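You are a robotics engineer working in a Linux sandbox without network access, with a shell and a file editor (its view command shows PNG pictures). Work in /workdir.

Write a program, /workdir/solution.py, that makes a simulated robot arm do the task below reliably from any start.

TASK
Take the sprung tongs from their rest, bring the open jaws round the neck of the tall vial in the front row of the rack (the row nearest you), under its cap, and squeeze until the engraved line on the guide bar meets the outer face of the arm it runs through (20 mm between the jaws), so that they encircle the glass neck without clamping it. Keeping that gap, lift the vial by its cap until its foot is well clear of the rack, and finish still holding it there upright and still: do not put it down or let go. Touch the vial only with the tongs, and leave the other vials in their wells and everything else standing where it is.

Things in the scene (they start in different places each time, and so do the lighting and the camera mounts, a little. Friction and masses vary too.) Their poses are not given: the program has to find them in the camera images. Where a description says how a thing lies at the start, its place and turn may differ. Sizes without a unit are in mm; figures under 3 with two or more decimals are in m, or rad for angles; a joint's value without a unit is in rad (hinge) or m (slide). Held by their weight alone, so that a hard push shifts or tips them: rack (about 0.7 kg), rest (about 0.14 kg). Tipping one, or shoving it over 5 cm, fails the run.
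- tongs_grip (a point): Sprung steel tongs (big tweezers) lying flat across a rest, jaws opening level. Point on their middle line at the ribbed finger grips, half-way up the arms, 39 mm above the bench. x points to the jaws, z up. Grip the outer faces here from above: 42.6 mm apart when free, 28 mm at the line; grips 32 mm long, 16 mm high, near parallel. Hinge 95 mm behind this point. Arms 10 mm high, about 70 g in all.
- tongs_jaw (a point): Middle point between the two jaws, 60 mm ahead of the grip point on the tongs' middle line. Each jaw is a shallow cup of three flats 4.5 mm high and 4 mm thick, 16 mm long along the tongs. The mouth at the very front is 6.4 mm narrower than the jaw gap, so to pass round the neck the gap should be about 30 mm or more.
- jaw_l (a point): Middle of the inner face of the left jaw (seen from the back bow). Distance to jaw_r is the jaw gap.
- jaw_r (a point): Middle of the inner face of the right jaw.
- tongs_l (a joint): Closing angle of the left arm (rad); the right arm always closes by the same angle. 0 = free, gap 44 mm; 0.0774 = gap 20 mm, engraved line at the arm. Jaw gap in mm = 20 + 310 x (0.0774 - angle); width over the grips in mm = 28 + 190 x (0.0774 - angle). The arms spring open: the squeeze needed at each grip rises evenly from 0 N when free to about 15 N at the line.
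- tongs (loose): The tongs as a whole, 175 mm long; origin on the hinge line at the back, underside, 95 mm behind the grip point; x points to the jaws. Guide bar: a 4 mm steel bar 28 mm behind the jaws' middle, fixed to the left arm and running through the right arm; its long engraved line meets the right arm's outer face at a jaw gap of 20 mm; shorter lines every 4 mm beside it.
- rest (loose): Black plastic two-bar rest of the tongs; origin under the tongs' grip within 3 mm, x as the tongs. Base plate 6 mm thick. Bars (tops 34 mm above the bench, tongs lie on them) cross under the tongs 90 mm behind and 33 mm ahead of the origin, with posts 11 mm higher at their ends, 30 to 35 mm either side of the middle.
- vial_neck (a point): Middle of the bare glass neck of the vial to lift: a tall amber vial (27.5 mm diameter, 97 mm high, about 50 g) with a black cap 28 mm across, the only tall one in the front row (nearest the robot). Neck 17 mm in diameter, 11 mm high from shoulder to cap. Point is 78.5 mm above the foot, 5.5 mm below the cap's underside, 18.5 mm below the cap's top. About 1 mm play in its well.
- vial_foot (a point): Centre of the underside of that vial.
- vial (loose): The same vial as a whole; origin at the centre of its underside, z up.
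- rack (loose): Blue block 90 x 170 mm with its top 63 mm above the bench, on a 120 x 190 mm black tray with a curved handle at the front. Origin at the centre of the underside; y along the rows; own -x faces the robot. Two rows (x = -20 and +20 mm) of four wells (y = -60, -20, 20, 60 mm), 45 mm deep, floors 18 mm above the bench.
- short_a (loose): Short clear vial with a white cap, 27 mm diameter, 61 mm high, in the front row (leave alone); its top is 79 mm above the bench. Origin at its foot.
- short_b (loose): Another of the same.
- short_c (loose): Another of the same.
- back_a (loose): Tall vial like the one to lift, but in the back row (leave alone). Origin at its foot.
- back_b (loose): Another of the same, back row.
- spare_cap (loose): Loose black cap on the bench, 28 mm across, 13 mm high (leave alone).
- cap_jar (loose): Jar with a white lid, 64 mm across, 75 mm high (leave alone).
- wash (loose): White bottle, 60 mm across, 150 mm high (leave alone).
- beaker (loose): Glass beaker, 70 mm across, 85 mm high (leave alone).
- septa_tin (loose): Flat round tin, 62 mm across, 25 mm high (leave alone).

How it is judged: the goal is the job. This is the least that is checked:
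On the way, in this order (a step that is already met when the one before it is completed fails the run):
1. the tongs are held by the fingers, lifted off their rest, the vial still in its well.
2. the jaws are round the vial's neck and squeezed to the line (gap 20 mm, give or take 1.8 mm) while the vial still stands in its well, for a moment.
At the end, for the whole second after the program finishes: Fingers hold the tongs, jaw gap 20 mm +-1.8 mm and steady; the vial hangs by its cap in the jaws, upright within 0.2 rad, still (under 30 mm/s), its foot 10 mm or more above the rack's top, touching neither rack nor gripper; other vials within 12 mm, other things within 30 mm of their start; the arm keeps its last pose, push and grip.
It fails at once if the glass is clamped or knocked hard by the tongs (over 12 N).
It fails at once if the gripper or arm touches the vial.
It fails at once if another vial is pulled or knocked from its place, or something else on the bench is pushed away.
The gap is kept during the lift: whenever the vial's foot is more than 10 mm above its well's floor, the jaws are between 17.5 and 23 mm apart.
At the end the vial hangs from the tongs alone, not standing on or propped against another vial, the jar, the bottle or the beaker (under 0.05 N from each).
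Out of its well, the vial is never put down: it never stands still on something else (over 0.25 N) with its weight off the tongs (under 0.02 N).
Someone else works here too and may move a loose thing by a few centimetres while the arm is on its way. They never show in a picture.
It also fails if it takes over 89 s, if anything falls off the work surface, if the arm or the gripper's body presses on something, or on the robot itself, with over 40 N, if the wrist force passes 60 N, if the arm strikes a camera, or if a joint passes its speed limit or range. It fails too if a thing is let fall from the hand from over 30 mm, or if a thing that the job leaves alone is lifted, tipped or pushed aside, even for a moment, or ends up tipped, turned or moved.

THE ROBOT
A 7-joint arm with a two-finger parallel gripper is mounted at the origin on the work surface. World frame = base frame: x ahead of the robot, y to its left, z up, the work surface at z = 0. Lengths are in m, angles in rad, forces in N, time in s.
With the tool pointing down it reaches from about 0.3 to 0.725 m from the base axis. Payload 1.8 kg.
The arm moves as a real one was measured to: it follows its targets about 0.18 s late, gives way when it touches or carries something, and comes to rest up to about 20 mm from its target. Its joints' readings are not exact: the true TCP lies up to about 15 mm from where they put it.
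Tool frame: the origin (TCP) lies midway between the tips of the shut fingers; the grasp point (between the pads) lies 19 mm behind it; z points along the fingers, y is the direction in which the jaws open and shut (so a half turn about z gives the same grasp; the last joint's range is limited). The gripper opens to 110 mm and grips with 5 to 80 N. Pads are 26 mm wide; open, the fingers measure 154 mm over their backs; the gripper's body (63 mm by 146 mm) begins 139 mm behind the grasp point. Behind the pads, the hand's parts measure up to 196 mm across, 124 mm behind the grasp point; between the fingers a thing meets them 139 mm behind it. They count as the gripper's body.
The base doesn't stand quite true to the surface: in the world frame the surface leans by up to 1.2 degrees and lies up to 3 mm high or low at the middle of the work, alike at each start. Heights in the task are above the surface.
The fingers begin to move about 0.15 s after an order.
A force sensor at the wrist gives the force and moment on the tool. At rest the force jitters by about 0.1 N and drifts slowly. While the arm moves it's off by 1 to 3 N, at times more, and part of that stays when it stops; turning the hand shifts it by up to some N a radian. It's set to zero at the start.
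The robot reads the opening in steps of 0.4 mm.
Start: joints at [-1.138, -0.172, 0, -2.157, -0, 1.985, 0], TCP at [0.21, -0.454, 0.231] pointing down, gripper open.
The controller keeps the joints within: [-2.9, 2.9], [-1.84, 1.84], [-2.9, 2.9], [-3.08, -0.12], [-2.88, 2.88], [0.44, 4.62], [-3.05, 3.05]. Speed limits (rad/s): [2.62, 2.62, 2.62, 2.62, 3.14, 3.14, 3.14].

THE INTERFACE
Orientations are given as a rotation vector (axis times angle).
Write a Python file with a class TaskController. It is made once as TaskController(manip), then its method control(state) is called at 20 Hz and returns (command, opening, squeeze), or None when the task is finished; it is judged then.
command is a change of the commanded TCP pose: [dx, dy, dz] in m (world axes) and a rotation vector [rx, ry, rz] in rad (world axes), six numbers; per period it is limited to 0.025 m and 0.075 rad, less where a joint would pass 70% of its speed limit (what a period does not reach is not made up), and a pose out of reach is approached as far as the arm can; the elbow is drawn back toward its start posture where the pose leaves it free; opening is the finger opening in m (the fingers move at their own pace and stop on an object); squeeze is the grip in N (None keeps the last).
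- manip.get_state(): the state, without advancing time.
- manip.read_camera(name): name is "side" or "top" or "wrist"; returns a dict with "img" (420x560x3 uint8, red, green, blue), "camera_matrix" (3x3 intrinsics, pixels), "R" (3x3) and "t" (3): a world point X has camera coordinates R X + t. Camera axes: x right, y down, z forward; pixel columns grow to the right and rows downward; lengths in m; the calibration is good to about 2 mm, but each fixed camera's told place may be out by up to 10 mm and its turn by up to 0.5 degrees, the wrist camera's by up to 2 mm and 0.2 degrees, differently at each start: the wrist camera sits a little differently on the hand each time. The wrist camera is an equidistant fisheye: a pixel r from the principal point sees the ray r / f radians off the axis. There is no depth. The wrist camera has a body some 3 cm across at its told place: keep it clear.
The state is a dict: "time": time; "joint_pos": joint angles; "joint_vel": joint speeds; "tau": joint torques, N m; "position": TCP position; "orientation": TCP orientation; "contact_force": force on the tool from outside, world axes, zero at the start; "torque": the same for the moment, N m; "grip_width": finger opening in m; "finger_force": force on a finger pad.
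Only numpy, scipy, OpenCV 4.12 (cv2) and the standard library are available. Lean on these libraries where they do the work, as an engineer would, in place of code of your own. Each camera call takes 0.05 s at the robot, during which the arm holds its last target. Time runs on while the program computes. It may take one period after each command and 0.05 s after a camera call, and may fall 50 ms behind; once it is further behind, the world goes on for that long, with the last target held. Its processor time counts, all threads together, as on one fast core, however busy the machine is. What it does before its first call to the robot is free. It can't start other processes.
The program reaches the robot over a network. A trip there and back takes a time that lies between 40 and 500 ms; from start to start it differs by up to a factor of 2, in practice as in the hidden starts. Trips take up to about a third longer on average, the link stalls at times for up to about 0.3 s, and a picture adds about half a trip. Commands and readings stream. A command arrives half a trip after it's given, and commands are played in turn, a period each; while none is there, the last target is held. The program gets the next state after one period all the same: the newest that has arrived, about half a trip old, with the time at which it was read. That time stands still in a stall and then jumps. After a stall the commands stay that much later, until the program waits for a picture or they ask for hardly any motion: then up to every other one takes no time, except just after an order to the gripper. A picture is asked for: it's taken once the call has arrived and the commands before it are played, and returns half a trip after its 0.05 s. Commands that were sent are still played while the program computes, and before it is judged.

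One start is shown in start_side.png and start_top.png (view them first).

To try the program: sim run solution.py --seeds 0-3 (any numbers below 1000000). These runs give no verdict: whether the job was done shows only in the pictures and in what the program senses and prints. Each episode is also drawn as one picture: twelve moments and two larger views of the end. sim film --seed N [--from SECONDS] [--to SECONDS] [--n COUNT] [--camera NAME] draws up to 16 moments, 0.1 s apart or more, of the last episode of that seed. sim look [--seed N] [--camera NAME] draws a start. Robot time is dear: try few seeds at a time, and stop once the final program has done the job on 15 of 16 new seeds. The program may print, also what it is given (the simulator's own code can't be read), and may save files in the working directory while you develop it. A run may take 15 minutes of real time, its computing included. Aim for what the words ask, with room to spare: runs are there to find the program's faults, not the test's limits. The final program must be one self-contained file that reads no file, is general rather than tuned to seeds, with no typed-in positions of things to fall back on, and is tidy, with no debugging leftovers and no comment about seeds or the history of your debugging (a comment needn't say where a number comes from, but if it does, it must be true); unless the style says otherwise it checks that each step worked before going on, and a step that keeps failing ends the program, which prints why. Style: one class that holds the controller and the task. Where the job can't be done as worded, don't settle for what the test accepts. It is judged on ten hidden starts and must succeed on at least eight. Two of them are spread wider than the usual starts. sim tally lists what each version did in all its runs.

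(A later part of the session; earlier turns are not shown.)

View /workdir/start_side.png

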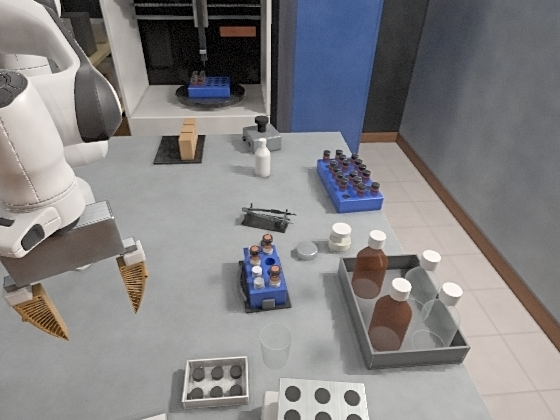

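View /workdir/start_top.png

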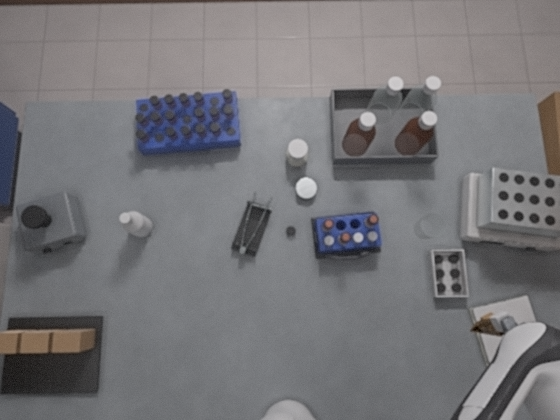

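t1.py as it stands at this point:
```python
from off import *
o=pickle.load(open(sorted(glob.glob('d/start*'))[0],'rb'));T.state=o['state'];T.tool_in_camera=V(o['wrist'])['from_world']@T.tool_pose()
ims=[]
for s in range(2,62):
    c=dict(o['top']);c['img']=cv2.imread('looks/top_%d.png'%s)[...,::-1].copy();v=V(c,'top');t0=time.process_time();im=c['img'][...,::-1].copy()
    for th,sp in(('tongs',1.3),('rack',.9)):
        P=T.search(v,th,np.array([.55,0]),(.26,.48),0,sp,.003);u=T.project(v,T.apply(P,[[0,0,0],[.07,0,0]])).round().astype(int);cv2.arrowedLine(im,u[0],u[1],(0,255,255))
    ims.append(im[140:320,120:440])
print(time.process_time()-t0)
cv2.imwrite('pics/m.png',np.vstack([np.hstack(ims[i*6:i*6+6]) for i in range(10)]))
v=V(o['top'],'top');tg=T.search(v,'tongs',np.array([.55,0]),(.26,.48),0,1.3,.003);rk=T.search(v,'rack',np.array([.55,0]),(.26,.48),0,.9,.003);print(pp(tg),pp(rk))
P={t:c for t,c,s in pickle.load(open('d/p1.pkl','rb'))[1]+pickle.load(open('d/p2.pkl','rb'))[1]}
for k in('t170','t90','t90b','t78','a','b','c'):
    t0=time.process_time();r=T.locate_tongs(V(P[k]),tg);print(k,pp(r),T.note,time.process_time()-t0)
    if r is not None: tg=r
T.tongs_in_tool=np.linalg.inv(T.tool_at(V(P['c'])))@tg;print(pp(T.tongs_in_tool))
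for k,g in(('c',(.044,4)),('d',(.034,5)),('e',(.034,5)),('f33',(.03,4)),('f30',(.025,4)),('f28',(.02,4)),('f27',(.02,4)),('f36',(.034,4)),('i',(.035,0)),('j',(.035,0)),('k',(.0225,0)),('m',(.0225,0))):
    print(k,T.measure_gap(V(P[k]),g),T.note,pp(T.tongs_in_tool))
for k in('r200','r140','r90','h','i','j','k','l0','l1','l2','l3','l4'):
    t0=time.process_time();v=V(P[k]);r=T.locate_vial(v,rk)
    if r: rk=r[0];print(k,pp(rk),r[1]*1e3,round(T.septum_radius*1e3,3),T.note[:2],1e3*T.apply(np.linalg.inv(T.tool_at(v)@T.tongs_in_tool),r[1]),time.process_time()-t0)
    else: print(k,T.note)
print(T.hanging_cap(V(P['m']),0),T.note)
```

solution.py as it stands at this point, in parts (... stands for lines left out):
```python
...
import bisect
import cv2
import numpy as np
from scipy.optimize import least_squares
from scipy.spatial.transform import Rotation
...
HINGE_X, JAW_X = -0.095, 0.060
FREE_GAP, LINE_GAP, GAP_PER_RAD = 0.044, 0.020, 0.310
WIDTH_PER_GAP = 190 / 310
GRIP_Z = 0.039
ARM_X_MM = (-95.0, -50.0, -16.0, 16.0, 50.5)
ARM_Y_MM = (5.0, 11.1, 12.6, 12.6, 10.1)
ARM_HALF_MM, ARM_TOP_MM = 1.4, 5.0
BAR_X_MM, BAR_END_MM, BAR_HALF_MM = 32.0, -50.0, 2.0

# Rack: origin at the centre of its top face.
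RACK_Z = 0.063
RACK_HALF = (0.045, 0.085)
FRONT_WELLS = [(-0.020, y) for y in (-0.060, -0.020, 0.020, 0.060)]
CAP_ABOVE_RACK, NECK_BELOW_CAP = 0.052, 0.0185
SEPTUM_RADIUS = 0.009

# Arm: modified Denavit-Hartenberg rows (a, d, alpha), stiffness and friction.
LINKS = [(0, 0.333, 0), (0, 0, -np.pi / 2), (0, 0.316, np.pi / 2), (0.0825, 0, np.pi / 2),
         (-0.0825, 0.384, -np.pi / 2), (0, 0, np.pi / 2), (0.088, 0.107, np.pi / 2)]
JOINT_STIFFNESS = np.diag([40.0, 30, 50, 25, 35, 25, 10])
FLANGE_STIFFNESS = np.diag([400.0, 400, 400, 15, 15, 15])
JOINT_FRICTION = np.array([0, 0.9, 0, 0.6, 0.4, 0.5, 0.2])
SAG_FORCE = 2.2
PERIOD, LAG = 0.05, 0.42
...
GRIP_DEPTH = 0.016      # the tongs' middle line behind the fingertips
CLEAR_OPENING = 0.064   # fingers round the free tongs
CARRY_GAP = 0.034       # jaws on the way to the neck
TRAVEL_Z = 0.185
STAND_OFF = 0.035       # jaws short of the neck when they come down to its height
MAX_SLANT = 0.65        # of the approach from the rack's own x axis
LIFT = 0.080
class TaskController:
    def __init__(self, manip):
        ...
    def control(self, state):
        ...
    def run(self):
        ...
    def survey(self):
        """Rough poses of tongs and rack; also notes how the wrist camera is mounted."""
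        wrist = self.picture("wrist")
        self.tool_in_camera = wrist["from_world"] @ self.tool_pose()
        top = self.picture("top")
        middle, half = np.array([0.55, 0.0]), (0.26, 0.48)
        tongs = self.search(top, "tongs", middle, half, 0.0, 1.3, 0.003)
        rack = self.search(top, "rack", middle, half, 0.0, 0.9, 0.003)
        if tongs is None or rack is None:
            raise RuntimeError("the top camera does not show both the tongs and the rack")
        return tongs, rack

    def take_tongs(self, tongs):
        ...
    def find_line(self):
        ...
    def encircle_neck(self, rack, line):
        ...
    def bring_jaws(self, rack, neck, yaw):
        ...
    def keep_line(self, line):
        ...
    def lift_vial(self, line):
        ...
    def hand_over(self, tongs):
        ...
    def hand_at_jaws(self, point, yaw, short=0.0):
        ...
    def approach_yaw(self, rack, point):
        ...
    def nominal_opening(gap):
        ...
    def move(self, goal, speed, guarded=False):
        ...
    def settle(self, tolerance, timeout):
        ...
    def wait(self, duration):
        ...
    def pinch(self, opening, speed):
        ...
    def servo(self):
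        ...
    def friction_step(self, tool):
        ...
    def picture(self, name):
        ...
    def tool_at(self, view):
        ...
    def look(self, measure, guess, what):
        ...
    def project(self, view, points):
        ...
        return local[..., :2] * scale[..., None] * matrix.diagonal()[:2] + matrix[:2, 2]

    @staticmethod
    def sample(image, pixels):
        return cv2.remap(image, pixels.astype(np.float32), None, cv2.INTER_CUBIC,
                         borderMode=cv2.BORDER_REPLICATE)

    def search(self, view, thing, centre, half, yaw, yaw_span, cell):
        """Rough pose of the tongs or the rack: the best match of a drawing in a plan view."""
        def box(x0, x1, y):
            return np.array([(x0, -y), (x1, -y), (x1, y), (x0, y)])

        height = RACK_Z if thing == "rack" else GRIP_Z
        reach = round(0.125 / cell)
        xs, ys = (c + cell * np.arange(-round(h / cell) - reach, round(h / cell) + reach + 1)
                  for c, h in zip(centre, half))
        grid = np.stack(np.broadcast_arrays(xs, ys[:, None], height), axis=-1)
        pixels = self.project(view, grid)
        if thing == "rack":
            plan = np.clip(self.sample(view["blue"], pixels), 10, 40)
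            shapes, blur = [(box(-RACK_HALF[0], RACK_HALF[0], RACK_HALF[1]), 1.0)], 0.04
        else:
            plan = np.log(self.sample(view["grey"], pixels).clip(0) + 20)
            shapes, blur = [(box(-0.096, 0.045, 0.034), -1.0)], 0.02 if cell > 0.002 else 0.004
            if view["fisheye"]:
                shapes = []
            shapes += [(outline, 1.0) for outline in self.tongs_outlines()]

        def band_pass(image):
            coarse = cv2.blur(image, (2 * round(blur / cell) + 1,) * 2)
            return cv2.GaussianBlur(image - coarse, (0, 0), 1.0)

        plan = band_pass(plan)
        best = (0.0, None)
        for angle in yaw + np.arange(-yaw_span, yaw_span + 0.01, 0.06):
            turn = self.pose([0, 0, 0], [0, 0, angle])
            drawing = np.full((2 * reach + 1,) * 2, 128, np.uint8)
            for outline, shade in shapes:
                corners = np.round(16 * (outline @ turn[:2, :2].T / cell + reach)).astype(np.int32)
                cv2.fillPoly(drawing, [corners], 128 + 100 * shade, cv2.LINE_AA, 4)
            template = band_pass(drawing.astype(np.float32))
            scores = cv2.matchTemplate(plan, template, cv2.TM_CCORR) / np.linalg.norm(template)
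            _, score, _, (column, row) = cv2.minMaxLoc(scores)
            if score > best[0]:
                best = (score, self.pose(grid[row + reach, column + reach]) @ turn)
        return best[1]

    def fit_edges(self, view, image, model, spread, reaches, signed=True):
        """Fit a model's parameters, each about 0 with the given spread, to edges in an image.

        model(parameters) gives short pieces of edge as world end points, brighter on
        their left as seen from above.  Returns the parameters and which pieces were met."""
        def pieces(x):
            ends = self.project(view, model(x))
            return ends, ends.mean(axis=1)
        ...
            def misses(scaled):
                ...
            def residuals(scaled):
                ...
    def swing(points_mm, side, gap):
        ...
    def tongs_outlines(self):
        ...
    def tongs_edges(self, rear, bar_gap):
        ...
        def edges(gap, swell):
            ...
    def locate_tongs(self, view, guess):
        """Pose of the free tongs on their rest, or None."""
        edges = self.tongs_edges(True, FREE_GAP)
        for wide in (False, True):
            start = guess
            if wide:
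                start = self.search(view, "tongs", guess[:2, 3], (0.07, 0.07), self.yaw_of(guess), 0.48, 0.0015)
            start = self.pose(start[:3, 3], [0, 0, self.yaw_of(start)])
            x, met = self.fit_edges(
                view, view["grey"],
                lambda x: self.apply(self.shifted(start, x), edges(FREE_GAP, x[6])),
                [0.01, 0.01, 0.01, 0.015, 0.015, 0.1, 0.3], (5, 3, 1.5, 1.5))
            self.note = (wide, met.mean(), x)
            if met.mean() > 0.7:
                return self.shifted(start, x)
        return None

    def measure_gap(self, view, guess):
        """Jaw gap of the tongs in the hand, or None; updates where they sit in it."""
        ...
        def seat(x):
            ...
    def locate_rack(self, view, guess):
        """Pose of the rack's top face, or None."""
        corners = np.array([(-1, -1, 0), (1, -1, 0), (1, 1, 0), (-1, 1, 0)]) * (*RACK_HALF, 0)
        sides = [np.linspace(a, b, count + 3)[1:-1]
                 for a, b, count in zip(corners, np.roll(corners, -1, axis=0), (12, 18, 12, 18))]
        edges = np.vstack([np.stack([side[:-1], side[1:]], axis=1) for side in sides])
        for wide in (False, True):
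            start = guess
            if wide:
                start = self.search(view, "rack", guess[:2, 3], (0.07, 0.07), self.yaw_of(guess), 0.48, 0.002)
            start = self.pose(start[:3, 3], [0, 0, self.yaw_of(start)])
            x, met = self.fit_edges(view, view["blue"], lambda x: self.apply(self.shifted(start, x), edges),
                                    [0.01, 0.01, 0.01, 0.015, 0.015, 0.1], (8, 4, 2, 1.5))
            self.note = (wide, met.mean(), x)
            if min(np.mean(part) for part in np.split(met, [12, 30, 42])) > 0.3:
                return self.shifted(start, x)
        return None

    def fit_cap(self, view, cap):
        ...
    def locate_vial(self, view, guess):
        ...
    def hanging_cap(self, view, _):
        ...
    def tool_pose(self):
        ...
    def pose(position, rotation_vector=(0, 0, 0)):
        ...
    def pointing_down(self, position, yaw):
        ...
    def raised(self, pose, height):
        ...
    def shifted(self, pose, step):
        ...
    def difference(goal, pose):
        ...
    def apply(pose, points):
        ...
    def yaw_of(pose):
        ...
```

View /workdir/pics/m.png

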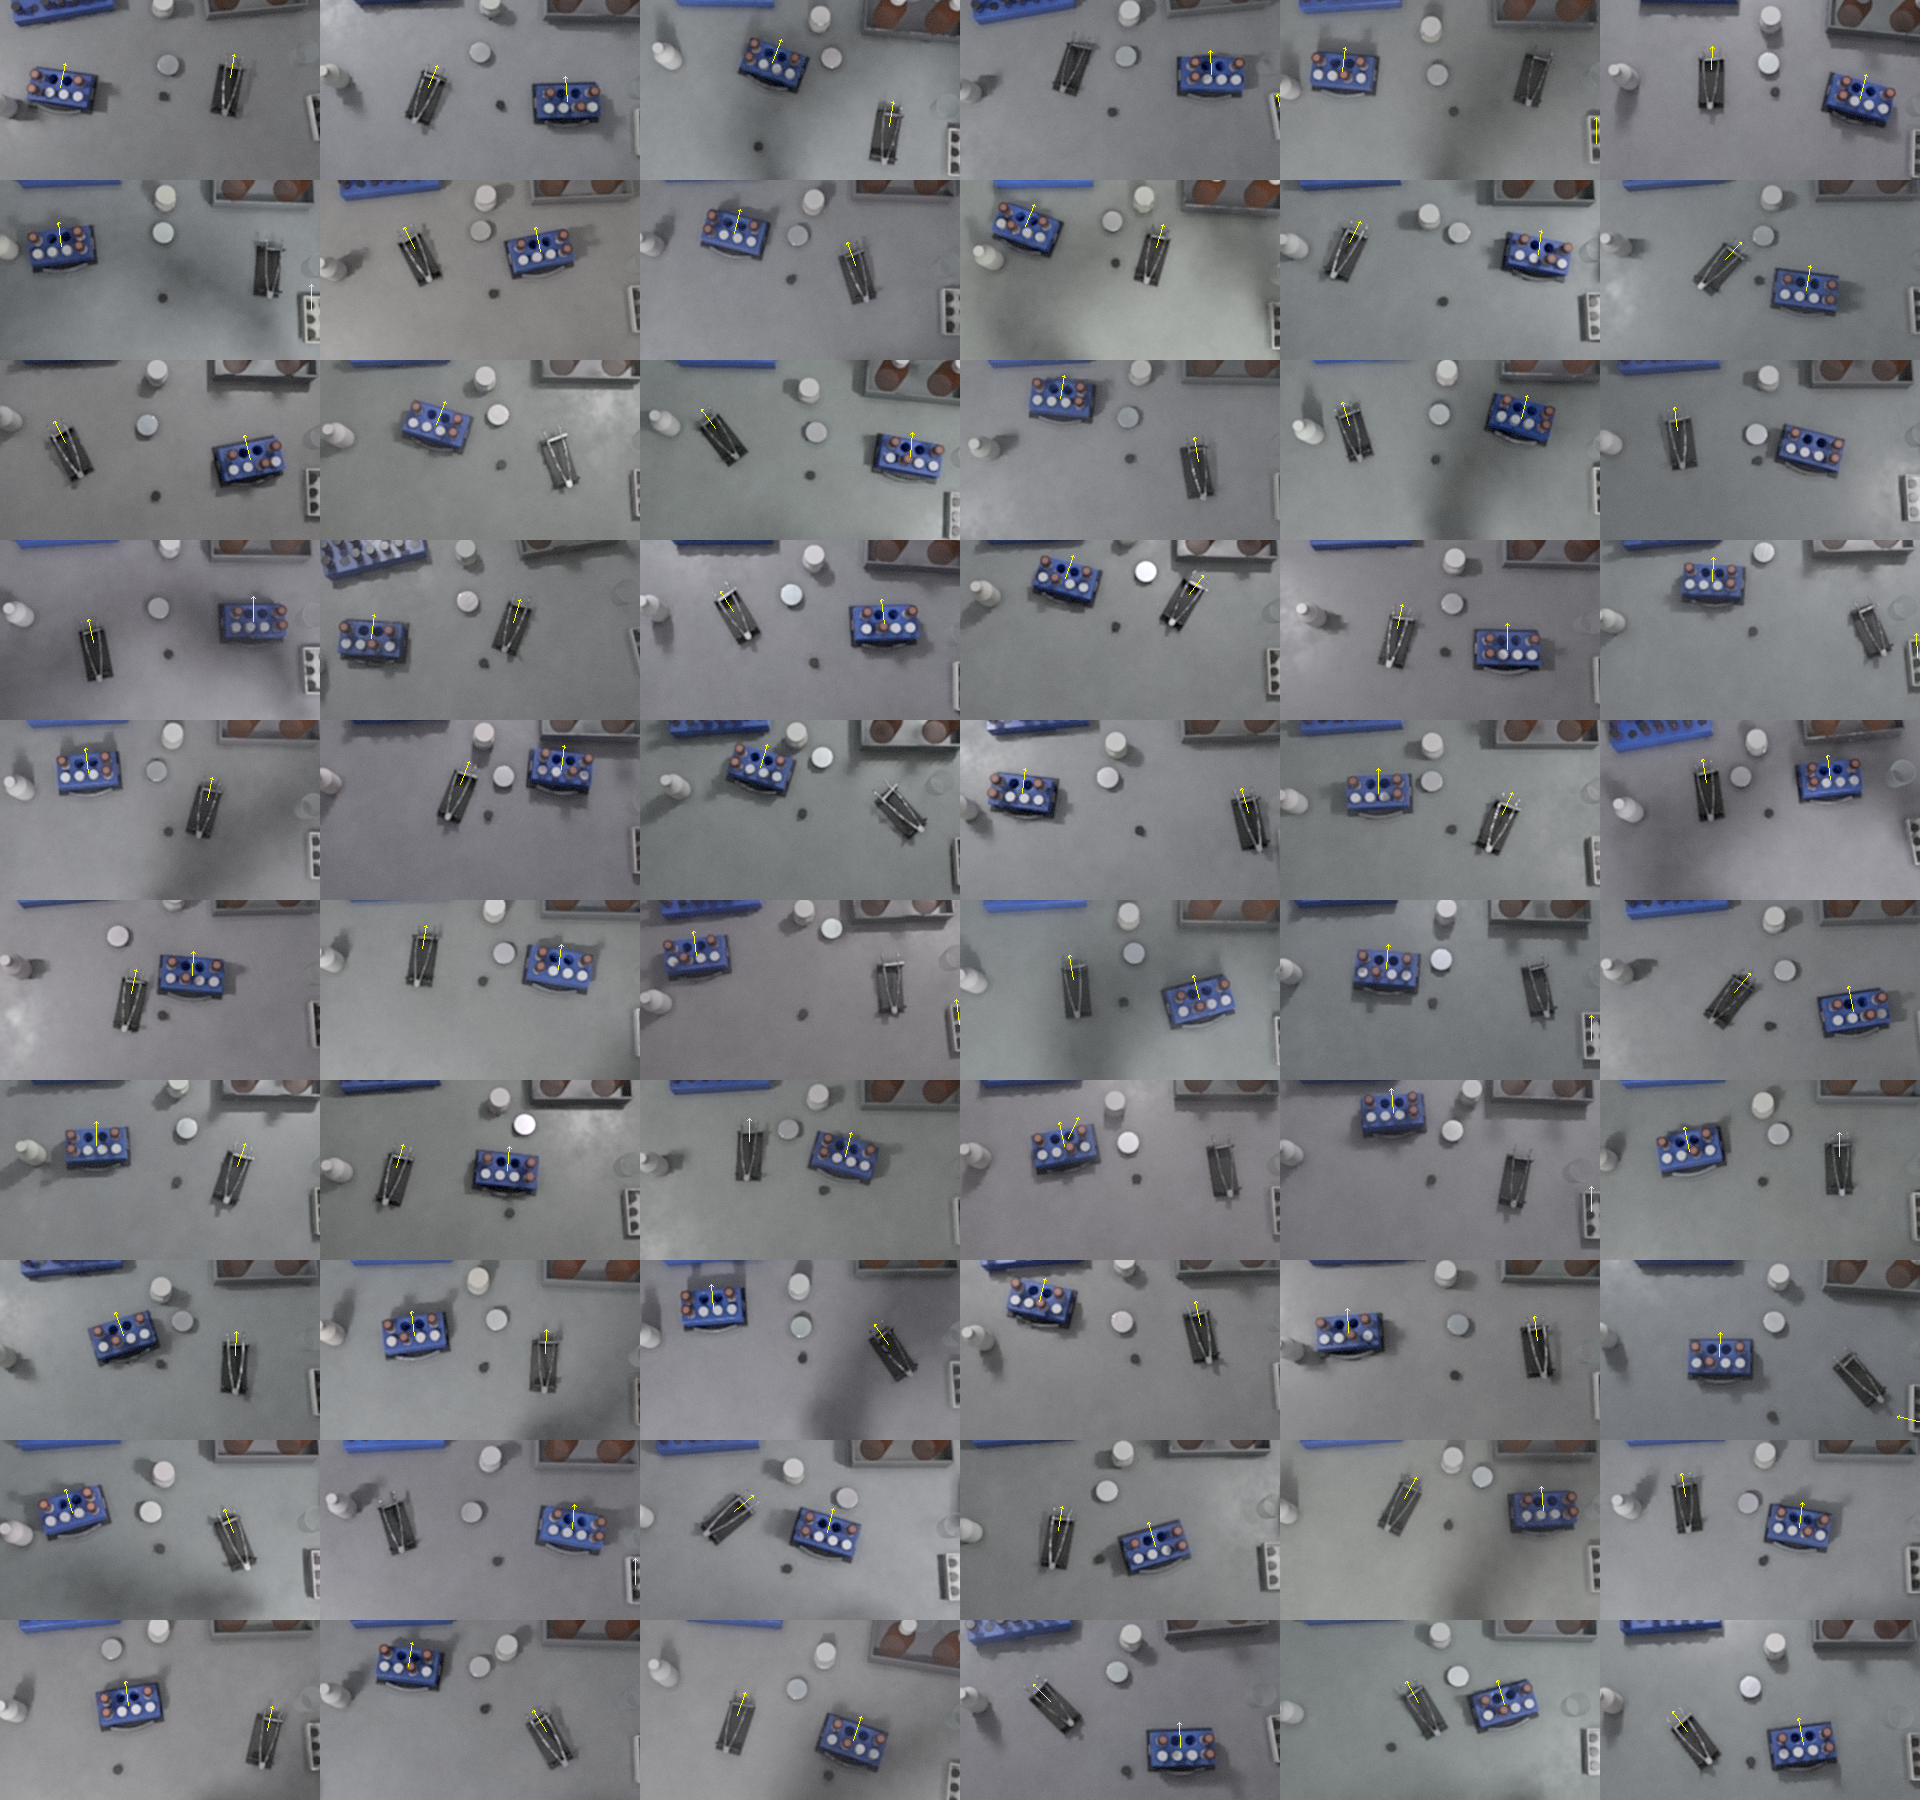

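```bash
cd /workdir; python3 - <<'E'
s=open('solution.py').read()
s=s.replace('''            template = band_pass(drawing.astype(np.float32))
            scores = cv2.matchTemplate(plan, template, cv2.TM_CCORR) / np.linalg.norm(template)
''','''            scores = cv2.matchTemplate(plan, band_pass(drawing.astype(np.float32)), cv2.TM_CCOEFF_NORMED)
''')
s=s.replace('''        reach = round(0.125 / cell)''','''        reach = round(0.115 / cell)''')
s=s.replace('''        sides = [np.linspace(a, b, count + 3)[1:-1]
                 for a, b, count in zip(corners, np.roll(corners, -1, axis=0), (12, 18, 12, 18))]
        edges = np.vstack([np.stack([side[:-1], side[1:]], axis=1) for side in sides])
''','''        sides = [np.linspace(a, b, count + 3)[1:-1]
                 for a, b, count in zip(corners, np.roll(corners, -1, axis=0), (12, 18, 12, 18))]
        top = np.vstack([np.stack([side[:-1], side[1:]], axis=1) for side in sides])
        outward = np.cross(top[:, 1] - top[:, 0], [0, 0, 1])
        camera = np.linalg.inv(view["from_world"])[:3, 3]

        def outline(rack):
            facing = np.sum((self.apply(np.linalg.inv(rack), camera) - top[:, 0]) * outward, axis=1) > 0
            return self.apply(rack, top - facing[:, None, None] * [0, 0, RACK_WALL])

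''')
s=s.replace('''lambda x: self.apply(self.shifted(start, x), edges),
                                    [0.01''','''lambda x: outline(self.shifted(start, x)),
                                    [0.01''')
s=s.replace("RACK_Z = 0.063\n","RACK_Z, RACK_WALL = 0.063, 0.057\n")
s=s.replace('''            if met.mean() > 0.7:
                return self.shifted(start, x)
''','''            if met.mean() > 0.7:
                # The fit's tilt is weak: keep its height where the tongs are widest, and level it.
                tongs, widest = self.shifted(start, x), [BAR_X_MM / 1000, 0, 0]
                level = self.pose(self.apply(tongs, widest), [0, 0, self.yaw_of(tongs)])
                return level @ self.pose(np.negative(widest))
''')
open('solution.py','w').write(s)
E
cat > wrap.py <<'E'

import pickle, time as _t
np.set_printoptions(precision=2,suppress=True,linewidth=200)
_B=TaskController
def _pp(P): return np.r_[P[:3,3]*1e3,Rotation.from_matrix(P[:3,:3]).as_euler('xyz')*1e3].round(1)
class TaskController(_B):
    def __init__(s,m):
        s.log=[];s.pics=[];s.note=None;super().__init__(m)
    def control(s,st):
        try: r=super().control(st)
        except Exception:
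            import traceback;print(traceback.format_exc());r=None
        s.log.append((dict(st),s.target,s.commanded,s.opening,s.correcting))
        if r is None: pickle.dump((s.log,s.pics,s.tool_in_camera),open('/workdir/d/run_%d.pkl'%_t.time_ns(),'wb'))
        return r
    def rec(s,k,view,guess,f,show):
        tt=None if s.tongs_in_tool is None else s.tongs_in_tool.copy()
        r=f(view,guess);s.pics.append((k,{a:view[a] for a in('img','R','t','camera_matrix')},guess,tt,r,dict(s.state)))
        print('%.1f'%s.state['time'],k,None if r is None else show(r));return r
    def picture(s,n):
        v=super().picture(n)
        if s.tool_in_camera is None or n=='top': s.pics.append((n,{a:v[a] for a in('img','R','t','camera_matrix')},None,None,None,dict(s.state)))
        return v
    def fit_edges(s,*a,**k):
        x,met=super().fit_edges(*a,**k);s.mets=(getattr(s,'mets',[])+[round(float(met.mean()),2)])[-2:];return x,met
    def locate_tongs(s,v,g): return s.rec('tongs',v,g,super().locate_tongs,lambda r:(_pp(r),_pp(np.linalg.inv(s.tool_at(v))@r)[[0,1,2,4,5]],s.mets[-1]))
    def measure_gap(s,v,g): return s.rec('gap',v,g,super().measure_gap,lambda r:'%.2f open %.2f F %.2f seat %s %s'%(r*1e3,s.opening*1e3,s.state['finger_force'],_pp(s.tongs_in_tool)[[0,1,2,4,5]],s.mets[-1]))
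    def locate_vial(s,v,g): return s.rec('vial',v,g,super().locate_vial,lambda r:(_pp(r[0]),r[1]*1e3,1e3*s.apply(np.linalg.inv(s.tool_at(v)@s.tongs_in_tool),r[1]),round(float(s.septum_radius*1e3),3),s.mets))
    def hanging_cap(s,v,g): return s.rec('hang',v,g,super().hanging_cap,lambda r:(1e3*s.apply(np.linalg.inv(s.tool_at(v)@s.tongs_in_tool),r),round(float(1e3*s.fit_cap(v,s.tool_at(v)@s.tongs_in_tool@s.pose([JAW_X,0,.01525]))[1]),3)))
E
cat > go.sh <<'E'
cat solution.py wrap.py > dev.py; sim run dev.py --seeds $1 | sed 's/array//g'
E
python3 t1.py | cut -c1-150 | grep -v '^[a-z0-9]* 0\.0'
```

View /workdir/pics/m.png

```text
0.10143557699999928
[ 592. -219.   39.    0.    0.  320.] [ 424.  -60.   63.    0.    0. -840.]
t170 [ 592.1 -233.2   44.2    0.     0.   317.8] (True, np.float64(1.0), array([ 0.0017,  0.0008,  0.0069,  0.003 ,  0.055 , -0.0027,  0.0331])) 0.128
t90 [ 592.  -230.6   45.6    0.     0.   318.1] (False, np.float64(0.9333333333333333), array([-0.0001,  0.0026,  0.002 , -0.0028,  0.021 ,  0.0003,  
t90b [ 592.  -230.8   45.6    0.     0.   319.2] (False, np.float64(0.9833333333333333), array([-0.    , -0.0002,  0.0009,  0.0018,  0.0327,  0.0009, 
t78 [ 591.6 -230.7   45.4    0.     0.   320.4] (False, np.float64(1.0), array([-0.0004,  0.0001,  0.0007,  0.01  ,  0.0322,  0.001 ,  0.0366])) 0.035
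a [ 592.2 -232.5   47.2    0.     0.   314.9] (False, np.float64(0.9333333333333333), array([ 0.0007, -0.0018,  0.0024,  0.0039,  0.0171, -0.0056, -0.
b [ 591.6 -231.1   45.3    0.     0.   319.5] (False, np.float64(0.9666666666666667), array([-0.0006,  0.0014, -0.0012,  0.007 ,  0.0265,  0.0045,  0.
c [ 591.4 -229.4   45.2    0.     0.   320.3] (False, np.float64(0.9666666666666667), array([-0.0003,  0.0017,  0.0006,  0.0065,  0.0261,  0.0006, -0.
[   1.5   -0.8  -15.2 3141.6   -0.    -5.3]
r200 (True, np.float64(0.0), array([0., 0., 0., 0., 0., 0.]))
r140 (True, np.float64(0.0), array([0., 0., 0., 0., 0., 0.]))
r90 (True, np.float64(0.0), array([0., 0., 0., 0., 0., 0.]))
h (True, np.float64(0.0), array([0., 0., 0., 0., 0., 0.]))
i (True, np.float64(0.0), array([0., 0., 0., 0., 0., 0.]))
j (True, np.float64(0.0), array([0., 0., 0., 0., 0., 0.]))
k (True, np.float64(0.0), array([0., 0., 0., 0., 0., 0.]))
l0 (True, np.float64(0.0), array([0., 0., 0., 0., 0., 0.]))
l1 (True, np.float64(0.0), array([0., 0., 0., 0., 0., 0.]))
l2 (True, np.float64(0.0), array([0., 0., 0., 0., 0., 0.]))
l3 (True, np.float64(0.0), array([0., 0., 0., 0., 0., 0.]))
l4 (True, np.float64(0.0), array([0., 0., 0., 0., 0., 0.]))
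Traceback (most recent call last):
  File "/workdir/t1.py", line 23, in <module>
    print(T.hanging_cap(V(P['m']),0),T.note)
          ~~~~~~~~~~~~~^^^^^^^^^^^^^
  File "/workdir/solution.py", line 576, in hanging_cap
    self.note = cap and (self.apply(np.linalg.inv(top), cap[0]), cap[1], self.septum_radius)
                                                                         ^^^^^^^^^^^^^^^^^^
AttributeError: 'TaskController' object has no attribute 'septum_radius'
```

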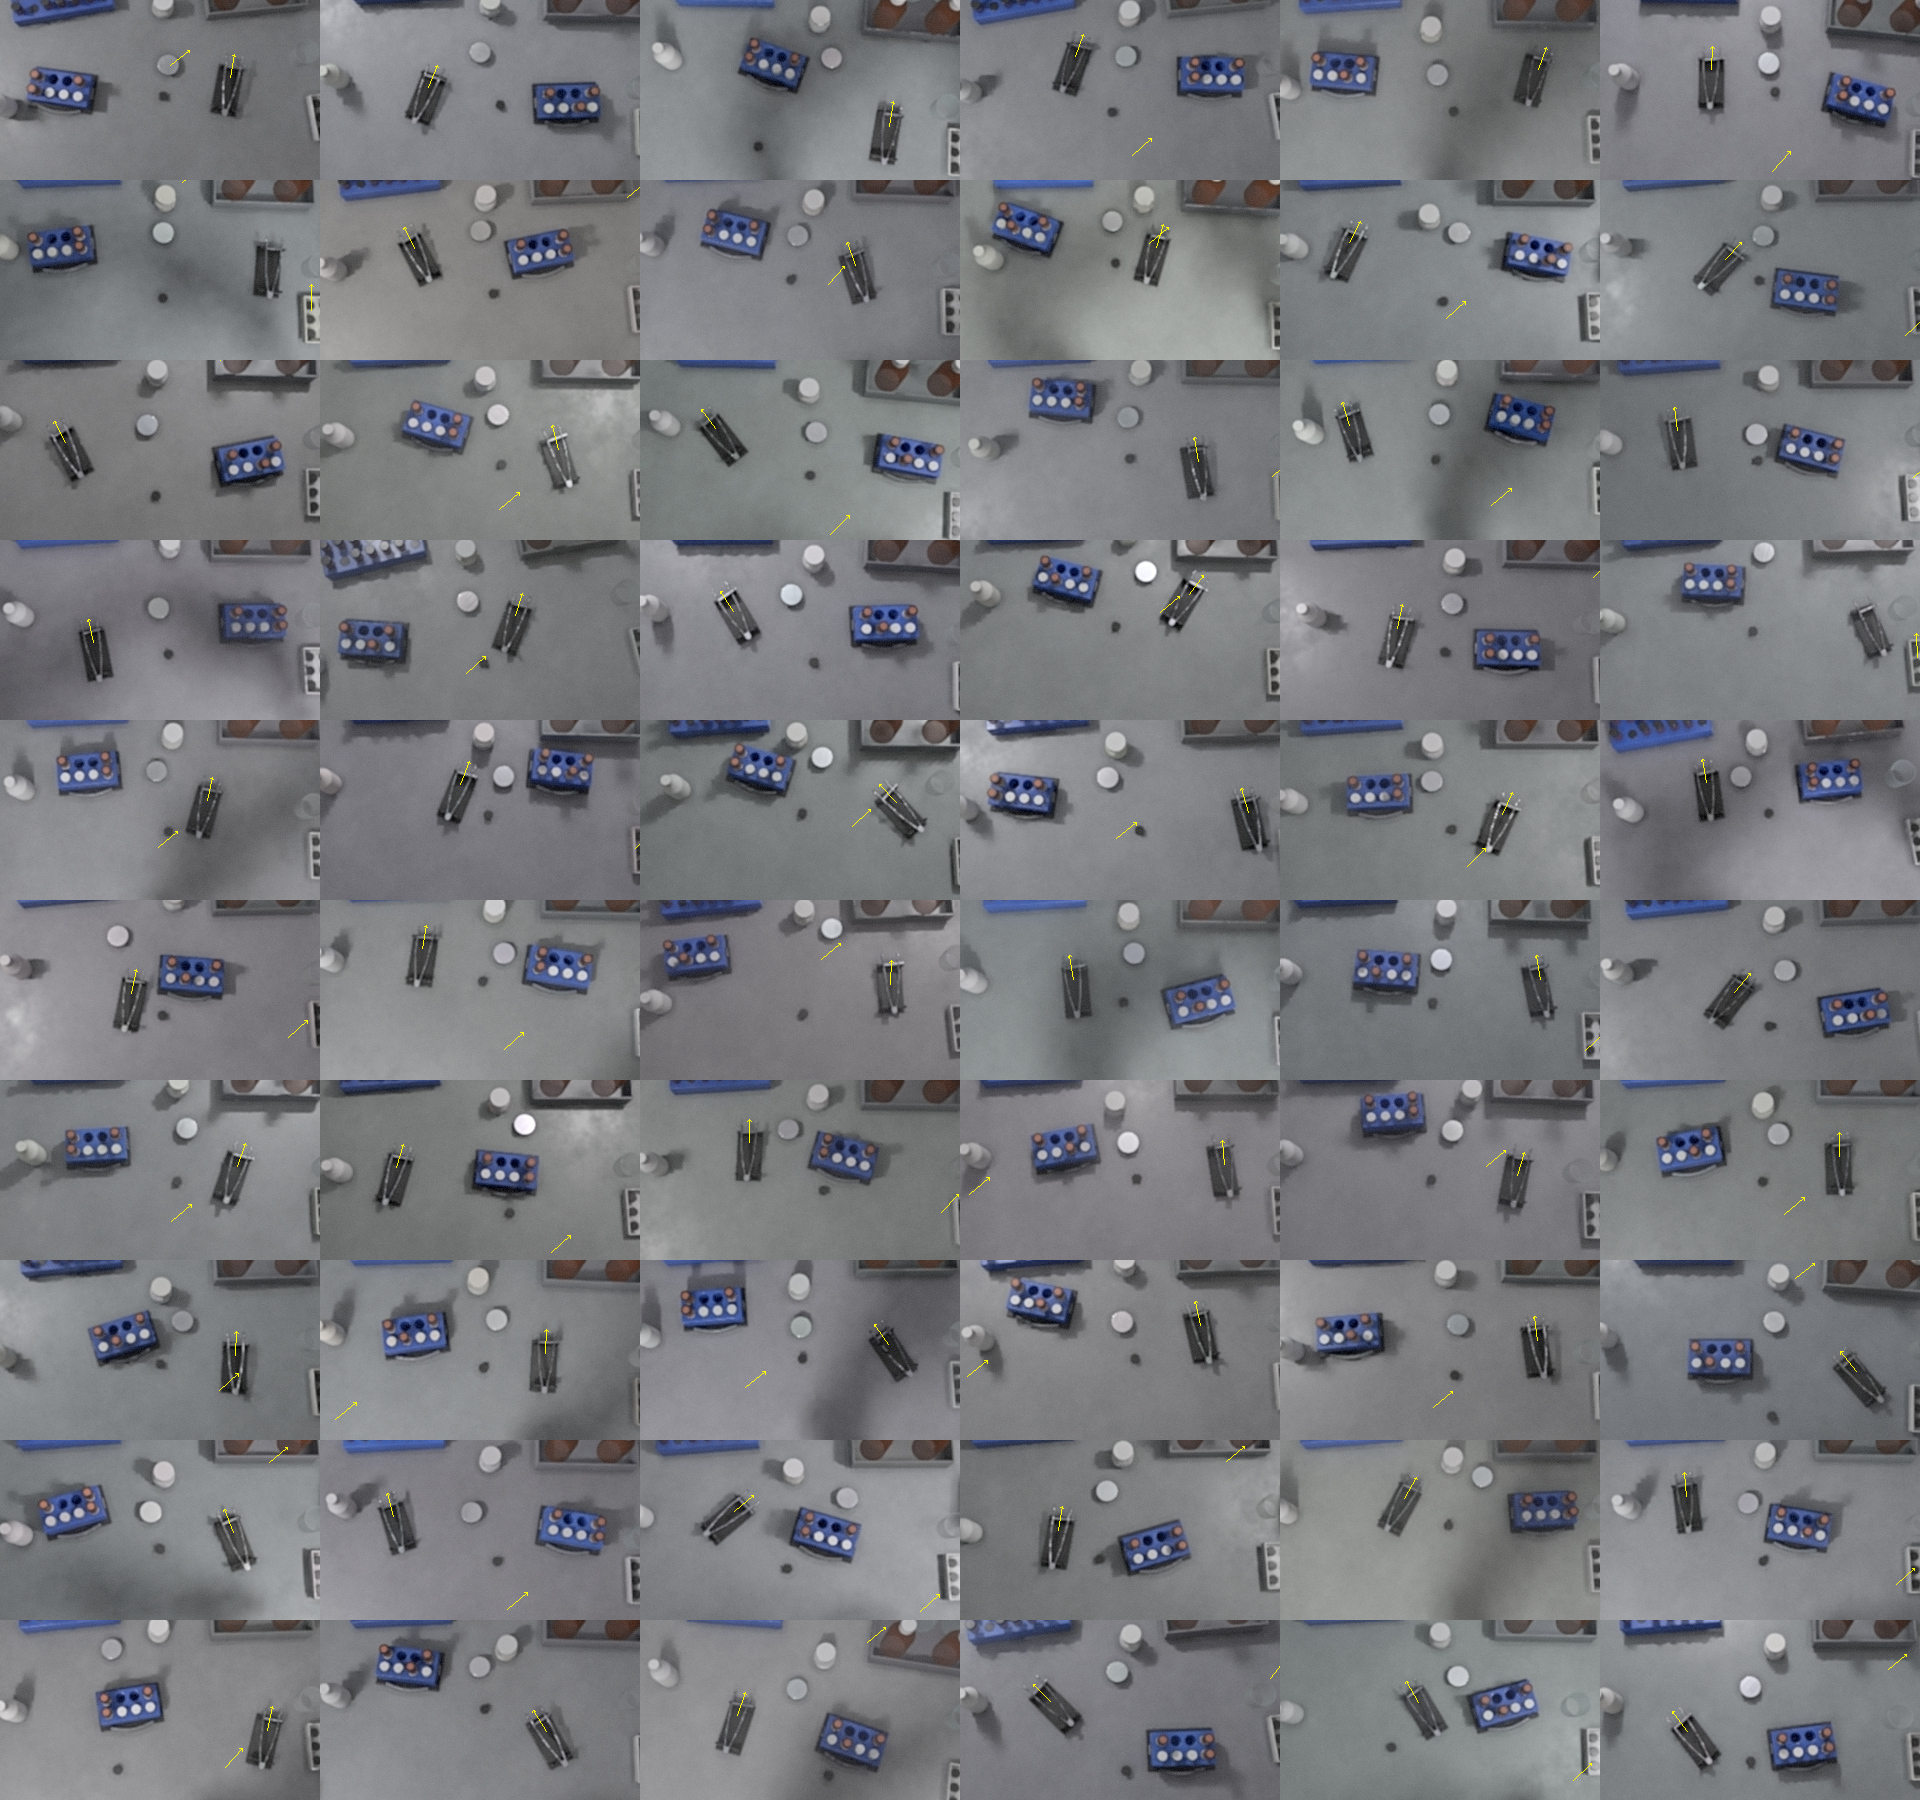

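```bash
cd /workdir; python3 - <<'E'
s=open('solution.py').read()
a=s.index('    def search(self');b=s.index('    def fit_edges')
s=s[:a]+'''    def search(self, view, thing, centre, half, yaw, yaw_span, cell):
        """Rough pose of the "rack", "rest" or "tongs": where, in a plan view, its outline
        is best filled with its colour and the bench around it is not."""
        def box(x0, x1, y):
            return [np.array([(x0, -y), (x1, -y), (x1, y), (x0, y)])]

        def disc(radius):
            return cv2.getStructuringElement(cv2.MORPH_ELLIPSE, (2 * round(radius / cell) + 1,) * 2)

        reach = round(0.125 / cell)
        xs, ys = (c + cell * np.arange(-round(h / cell) - reach, round(h / cell) + reach + 1)
                  for c, h in zip(centre, half))
        grid = np.stack(np.broadcast_arrays(xs, ys[:, None], RACK_Z if thing == "rack" else GRIP_Z), axis=-1)
        pixels = self.project(view, grid)
        grey, blue = (self.sample(view[channel], pixels) for channel in ("grey", "blue"))
        if thing == "rack":
            plan = (blue - 14) / 20
            outlines, margin = box(-RACK_HALF[0], RACK_HALF[0], RACK_HALF[1]), 0.025
        elif thing == "rest":
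            bench = cv2.medianBlur(grey.clip(1, 255).astype(np.uint8), 2 * reach + 1)
            plan = (0.9 - grey / bench) / 0.2 * (blue < 20)
            outlines, margin = box(-0.095, 0.045, 0.034), 0.020
        else:
            plan = cv2.morphologyEx(grey, cv2.MORPH_TOPHAT, disc(0.004)) / 35 * (blue > -20)
            outlines, margin = self.tongs_outlines(), 0.008
        plan = cv2.GaussianBlur(plan.clip(0, 1).astype(np.float32), (0, 0), 1.0)

        best_score, best = 0.15, None
        for angle in yaw + np.arange(-yaw_span, yaw_span + 0.01, 0.05):
            turn = self.pose([0, 0, 0], [0, 0, angle])
            inside = np.zeros((2 * reach + 1,) * 2, np.uint8)
            for outline in outlines:
                corners = np.round(16 * (outline @ turn[:2, :2].T / cell + reach)).astype(np.int32)
                cv2.fillPoly(inside, [corners], 1, shift=4)
            around = cv2.dilate(inside, disc(margin)) - inside
            template = (inside / inside.sum() - around / around.sum()).astype(np.float32)
            _, score, _, (column, row) = cv2.minMaxLoc(cv2.matchTemplate(plan, template, cv2.TM_CCORR))
            if score > best_score:
                best_score, best = score, self.pose(grid[row + reach, column + reach]) @ turn
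        self.score = best_score
        return best

'''+s[b:]
s=s.replace('self.search(top, "tongs"','self.search(top, "rest"')
s=s.replace('''0.48, 0.0015)
''','''0.5, 0.0015)
            if start is None:
                break
''').replace('''0.48, 0.002)
''','''0.5, 0.002)
            if start is None:
                break
''')
open('solution.py','w').write(s)
t=open('t1.py').read().replace("(('tongs',1.3)","(('rest',1.3)").replace("search(v,'tongs',np","search(v,'rest',np").replace("cv2.arrowedLine(im,u[0],u[1],(0,255,255))","cv2.arrowedLine(im,u[0],u[1],(0,255,255));cv2.putText(im,'%.2f'%T.score,u[0]+[10,30],0,.4,(0,255,0))")
open('t1.py','w').write(t)
E
python3 t1.py | cut -c1-190 | grep -v '^[a-z0-9]* 0\.0'
```

View /workdir/pics/m.png

```text
0.12574421100000066
[ 577. -219.   39.    0.    0.  300.] [ 589.  198.   63.    0.    0. -300.]
t170 [ 592.1 -233.2   44.2    0.     0.   317.8] (True, np.float64(1.0), array([0.0002, 0.0008, 0.0068, 0.0033, 0.0543, 0.0173, 0.0316])) 0.1260867430000001
t90 [ 592.  -230.6   45.6    0.     0.   318.1] (False, np.float64(0.9333333333333333), array([-0.0001,  0.0026,  0.0021, -0.0028,  0.0207,  0.0003,  0.0203])) 0.03293702000000032
t90b [ 592.  -230.8   45.6    0.     0.   319.1] (False, np.float64(0.9833333333333333), array([-0.    , -0.0002,  0.0009,  0.0017,  0.0323,  0.0008,  0.0132])) 0.027115261999998808
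t78 [ 591.6 -230.7   45.4    0.     0.   320.4] (False, np.float64(1.0), array([-0.0004,  0.0001,  0.0006,  0.0103,  0.0324,  0.001 ,  0.0365])) 0.032180818999998806
a [ 592.2 -232.5   47.3    0.     0.   314.9] (False, np.float64(0.9333333333333333), array([ 0.0007, -0.0018,  0.0024,  0.0039,  0.0171, -0.0056, -0.0022])) 0.0326448500000005
b [ 591.6 -231.1   45.3    0.     0.   319.5] (False, np.float64(0.9666666666666667), array([-0.0006,  0.0014, -0.0012,  0.007 ,  0.0263,  0.0045,  0.0039])) 0.03310112099999962
c [ 591.4 -229.4   45.2    0.     0.   320.3] (False, np.float64(0.9666666666666667), array([-0.0003,  0.0017,  0.0006,  0.0063,  0.0261,  0.0006, -0.0464])) 0.03428828199999856
[   1.5   -0.8  -15.2 3141.6   -0.    -5.3]
r200 [ 596.7  194.9   73.5  -13.8   -8.7 -276.4] [561.0422 143.3202 107.6858] 9.07 (False, np.float64(0.8833333333333333)) [  84.8179    1.5828 -104.4113] 0.02892271500000021
r140 [ 595.2  197.7   71.8    9.7  -27.5 -268. ] [560.3465 146.0527 104.2212] 8.977 (False, np.float64(0.8666666666666667)) [106.9357   3.9185 -44.8049] 0.029632775999999694
r90 [ 593.   199.4   72.3    9.1  -44.4 -270.7] [559.27   147.2588 104.5056] 8.969 (False, np.float64(0.8333333333333334)) [107.0191   3.1165   6.4528] 0.03280447999999936
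h [ 595.6  196.6   73.1    0.4  -35.8 -273.5] [561.0069 144.63   105.874 ] 9.001 (False, np.float64(0.8833333333333333)) [104.8758  -2.0672 -77.6843] 0.029023114999999322
i [ 593.3  199.3   72.    12.5  -30.4 -268.2] [559.0004 147.4301 104.2211] 9.037 (False, np.float64(0.85)) [98.7805 -0.1799  5.0399] 0.03040963699999999
j [ 593.5  197.9   72.3   -8.1   -4.8 -269.5] [557.9721 145.6237 106.1893] 8.877 (False, np.float64(0.8666666666666667)) [58.6674 -1.5922  3.4328] 0.036401606000000086
k [ 593.5  197.8   72.4  -10.6   -1.6 -270.7] [557.9328 145.5441 106.5131] 8.89 (False, np.float64(0.8833333333333333)) [58.5793 -1.5781  3.7489] 0.03340194199999935
l0 [ 593.7  197.8   72.3  -12.1    6.7 -271.8] [557.7884 145.5057 106.7109] 8.907 (False, np.float64(0.85)) [57.8828 -1.9968  2.6427] 0.032377979999999695
l1 [ 593.6  197.8   72.5  -12.1   -9.  -271.7] [558.2466 145.4733 106.5163] 8.914 (False, np.float64(0.8833333333333333)) [58.2334 -1.962   1.6691] 0.030488517000000215
l2 [ 593.6  197.7   72.3   -4.7  -12.7 -271.2] [561.1217 147.2226 105.852 ] 8.888 (False, np.float64(0.9)) [59.6216 -0.008  -0.7647] 0.028938064000000097
l3 [ 593.7  197.8   72.5   -6.1  -16.9 -270.6] [560.5534 147.1475 106.0141] 9.014 (False, np.float64(0.8666666666666667)) [59.651   0.1915 -4.2843] 0.0269420819999997
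l4 [ 593.7  197.6   72.6   -8.8  -11.8 -269.7] [560.3104 147.3368 106.3834] 9.119 (False, np.float64(0.9333333333333333)) [59.5739  0.471  -6.9103] 0.025961189999998524
[0.5613 0.1484 0.1987] (array([0.0012, 0.0018, 0.    ]), np.float64(0.008914296326601288), np.float64(0.00911943517280393))
```

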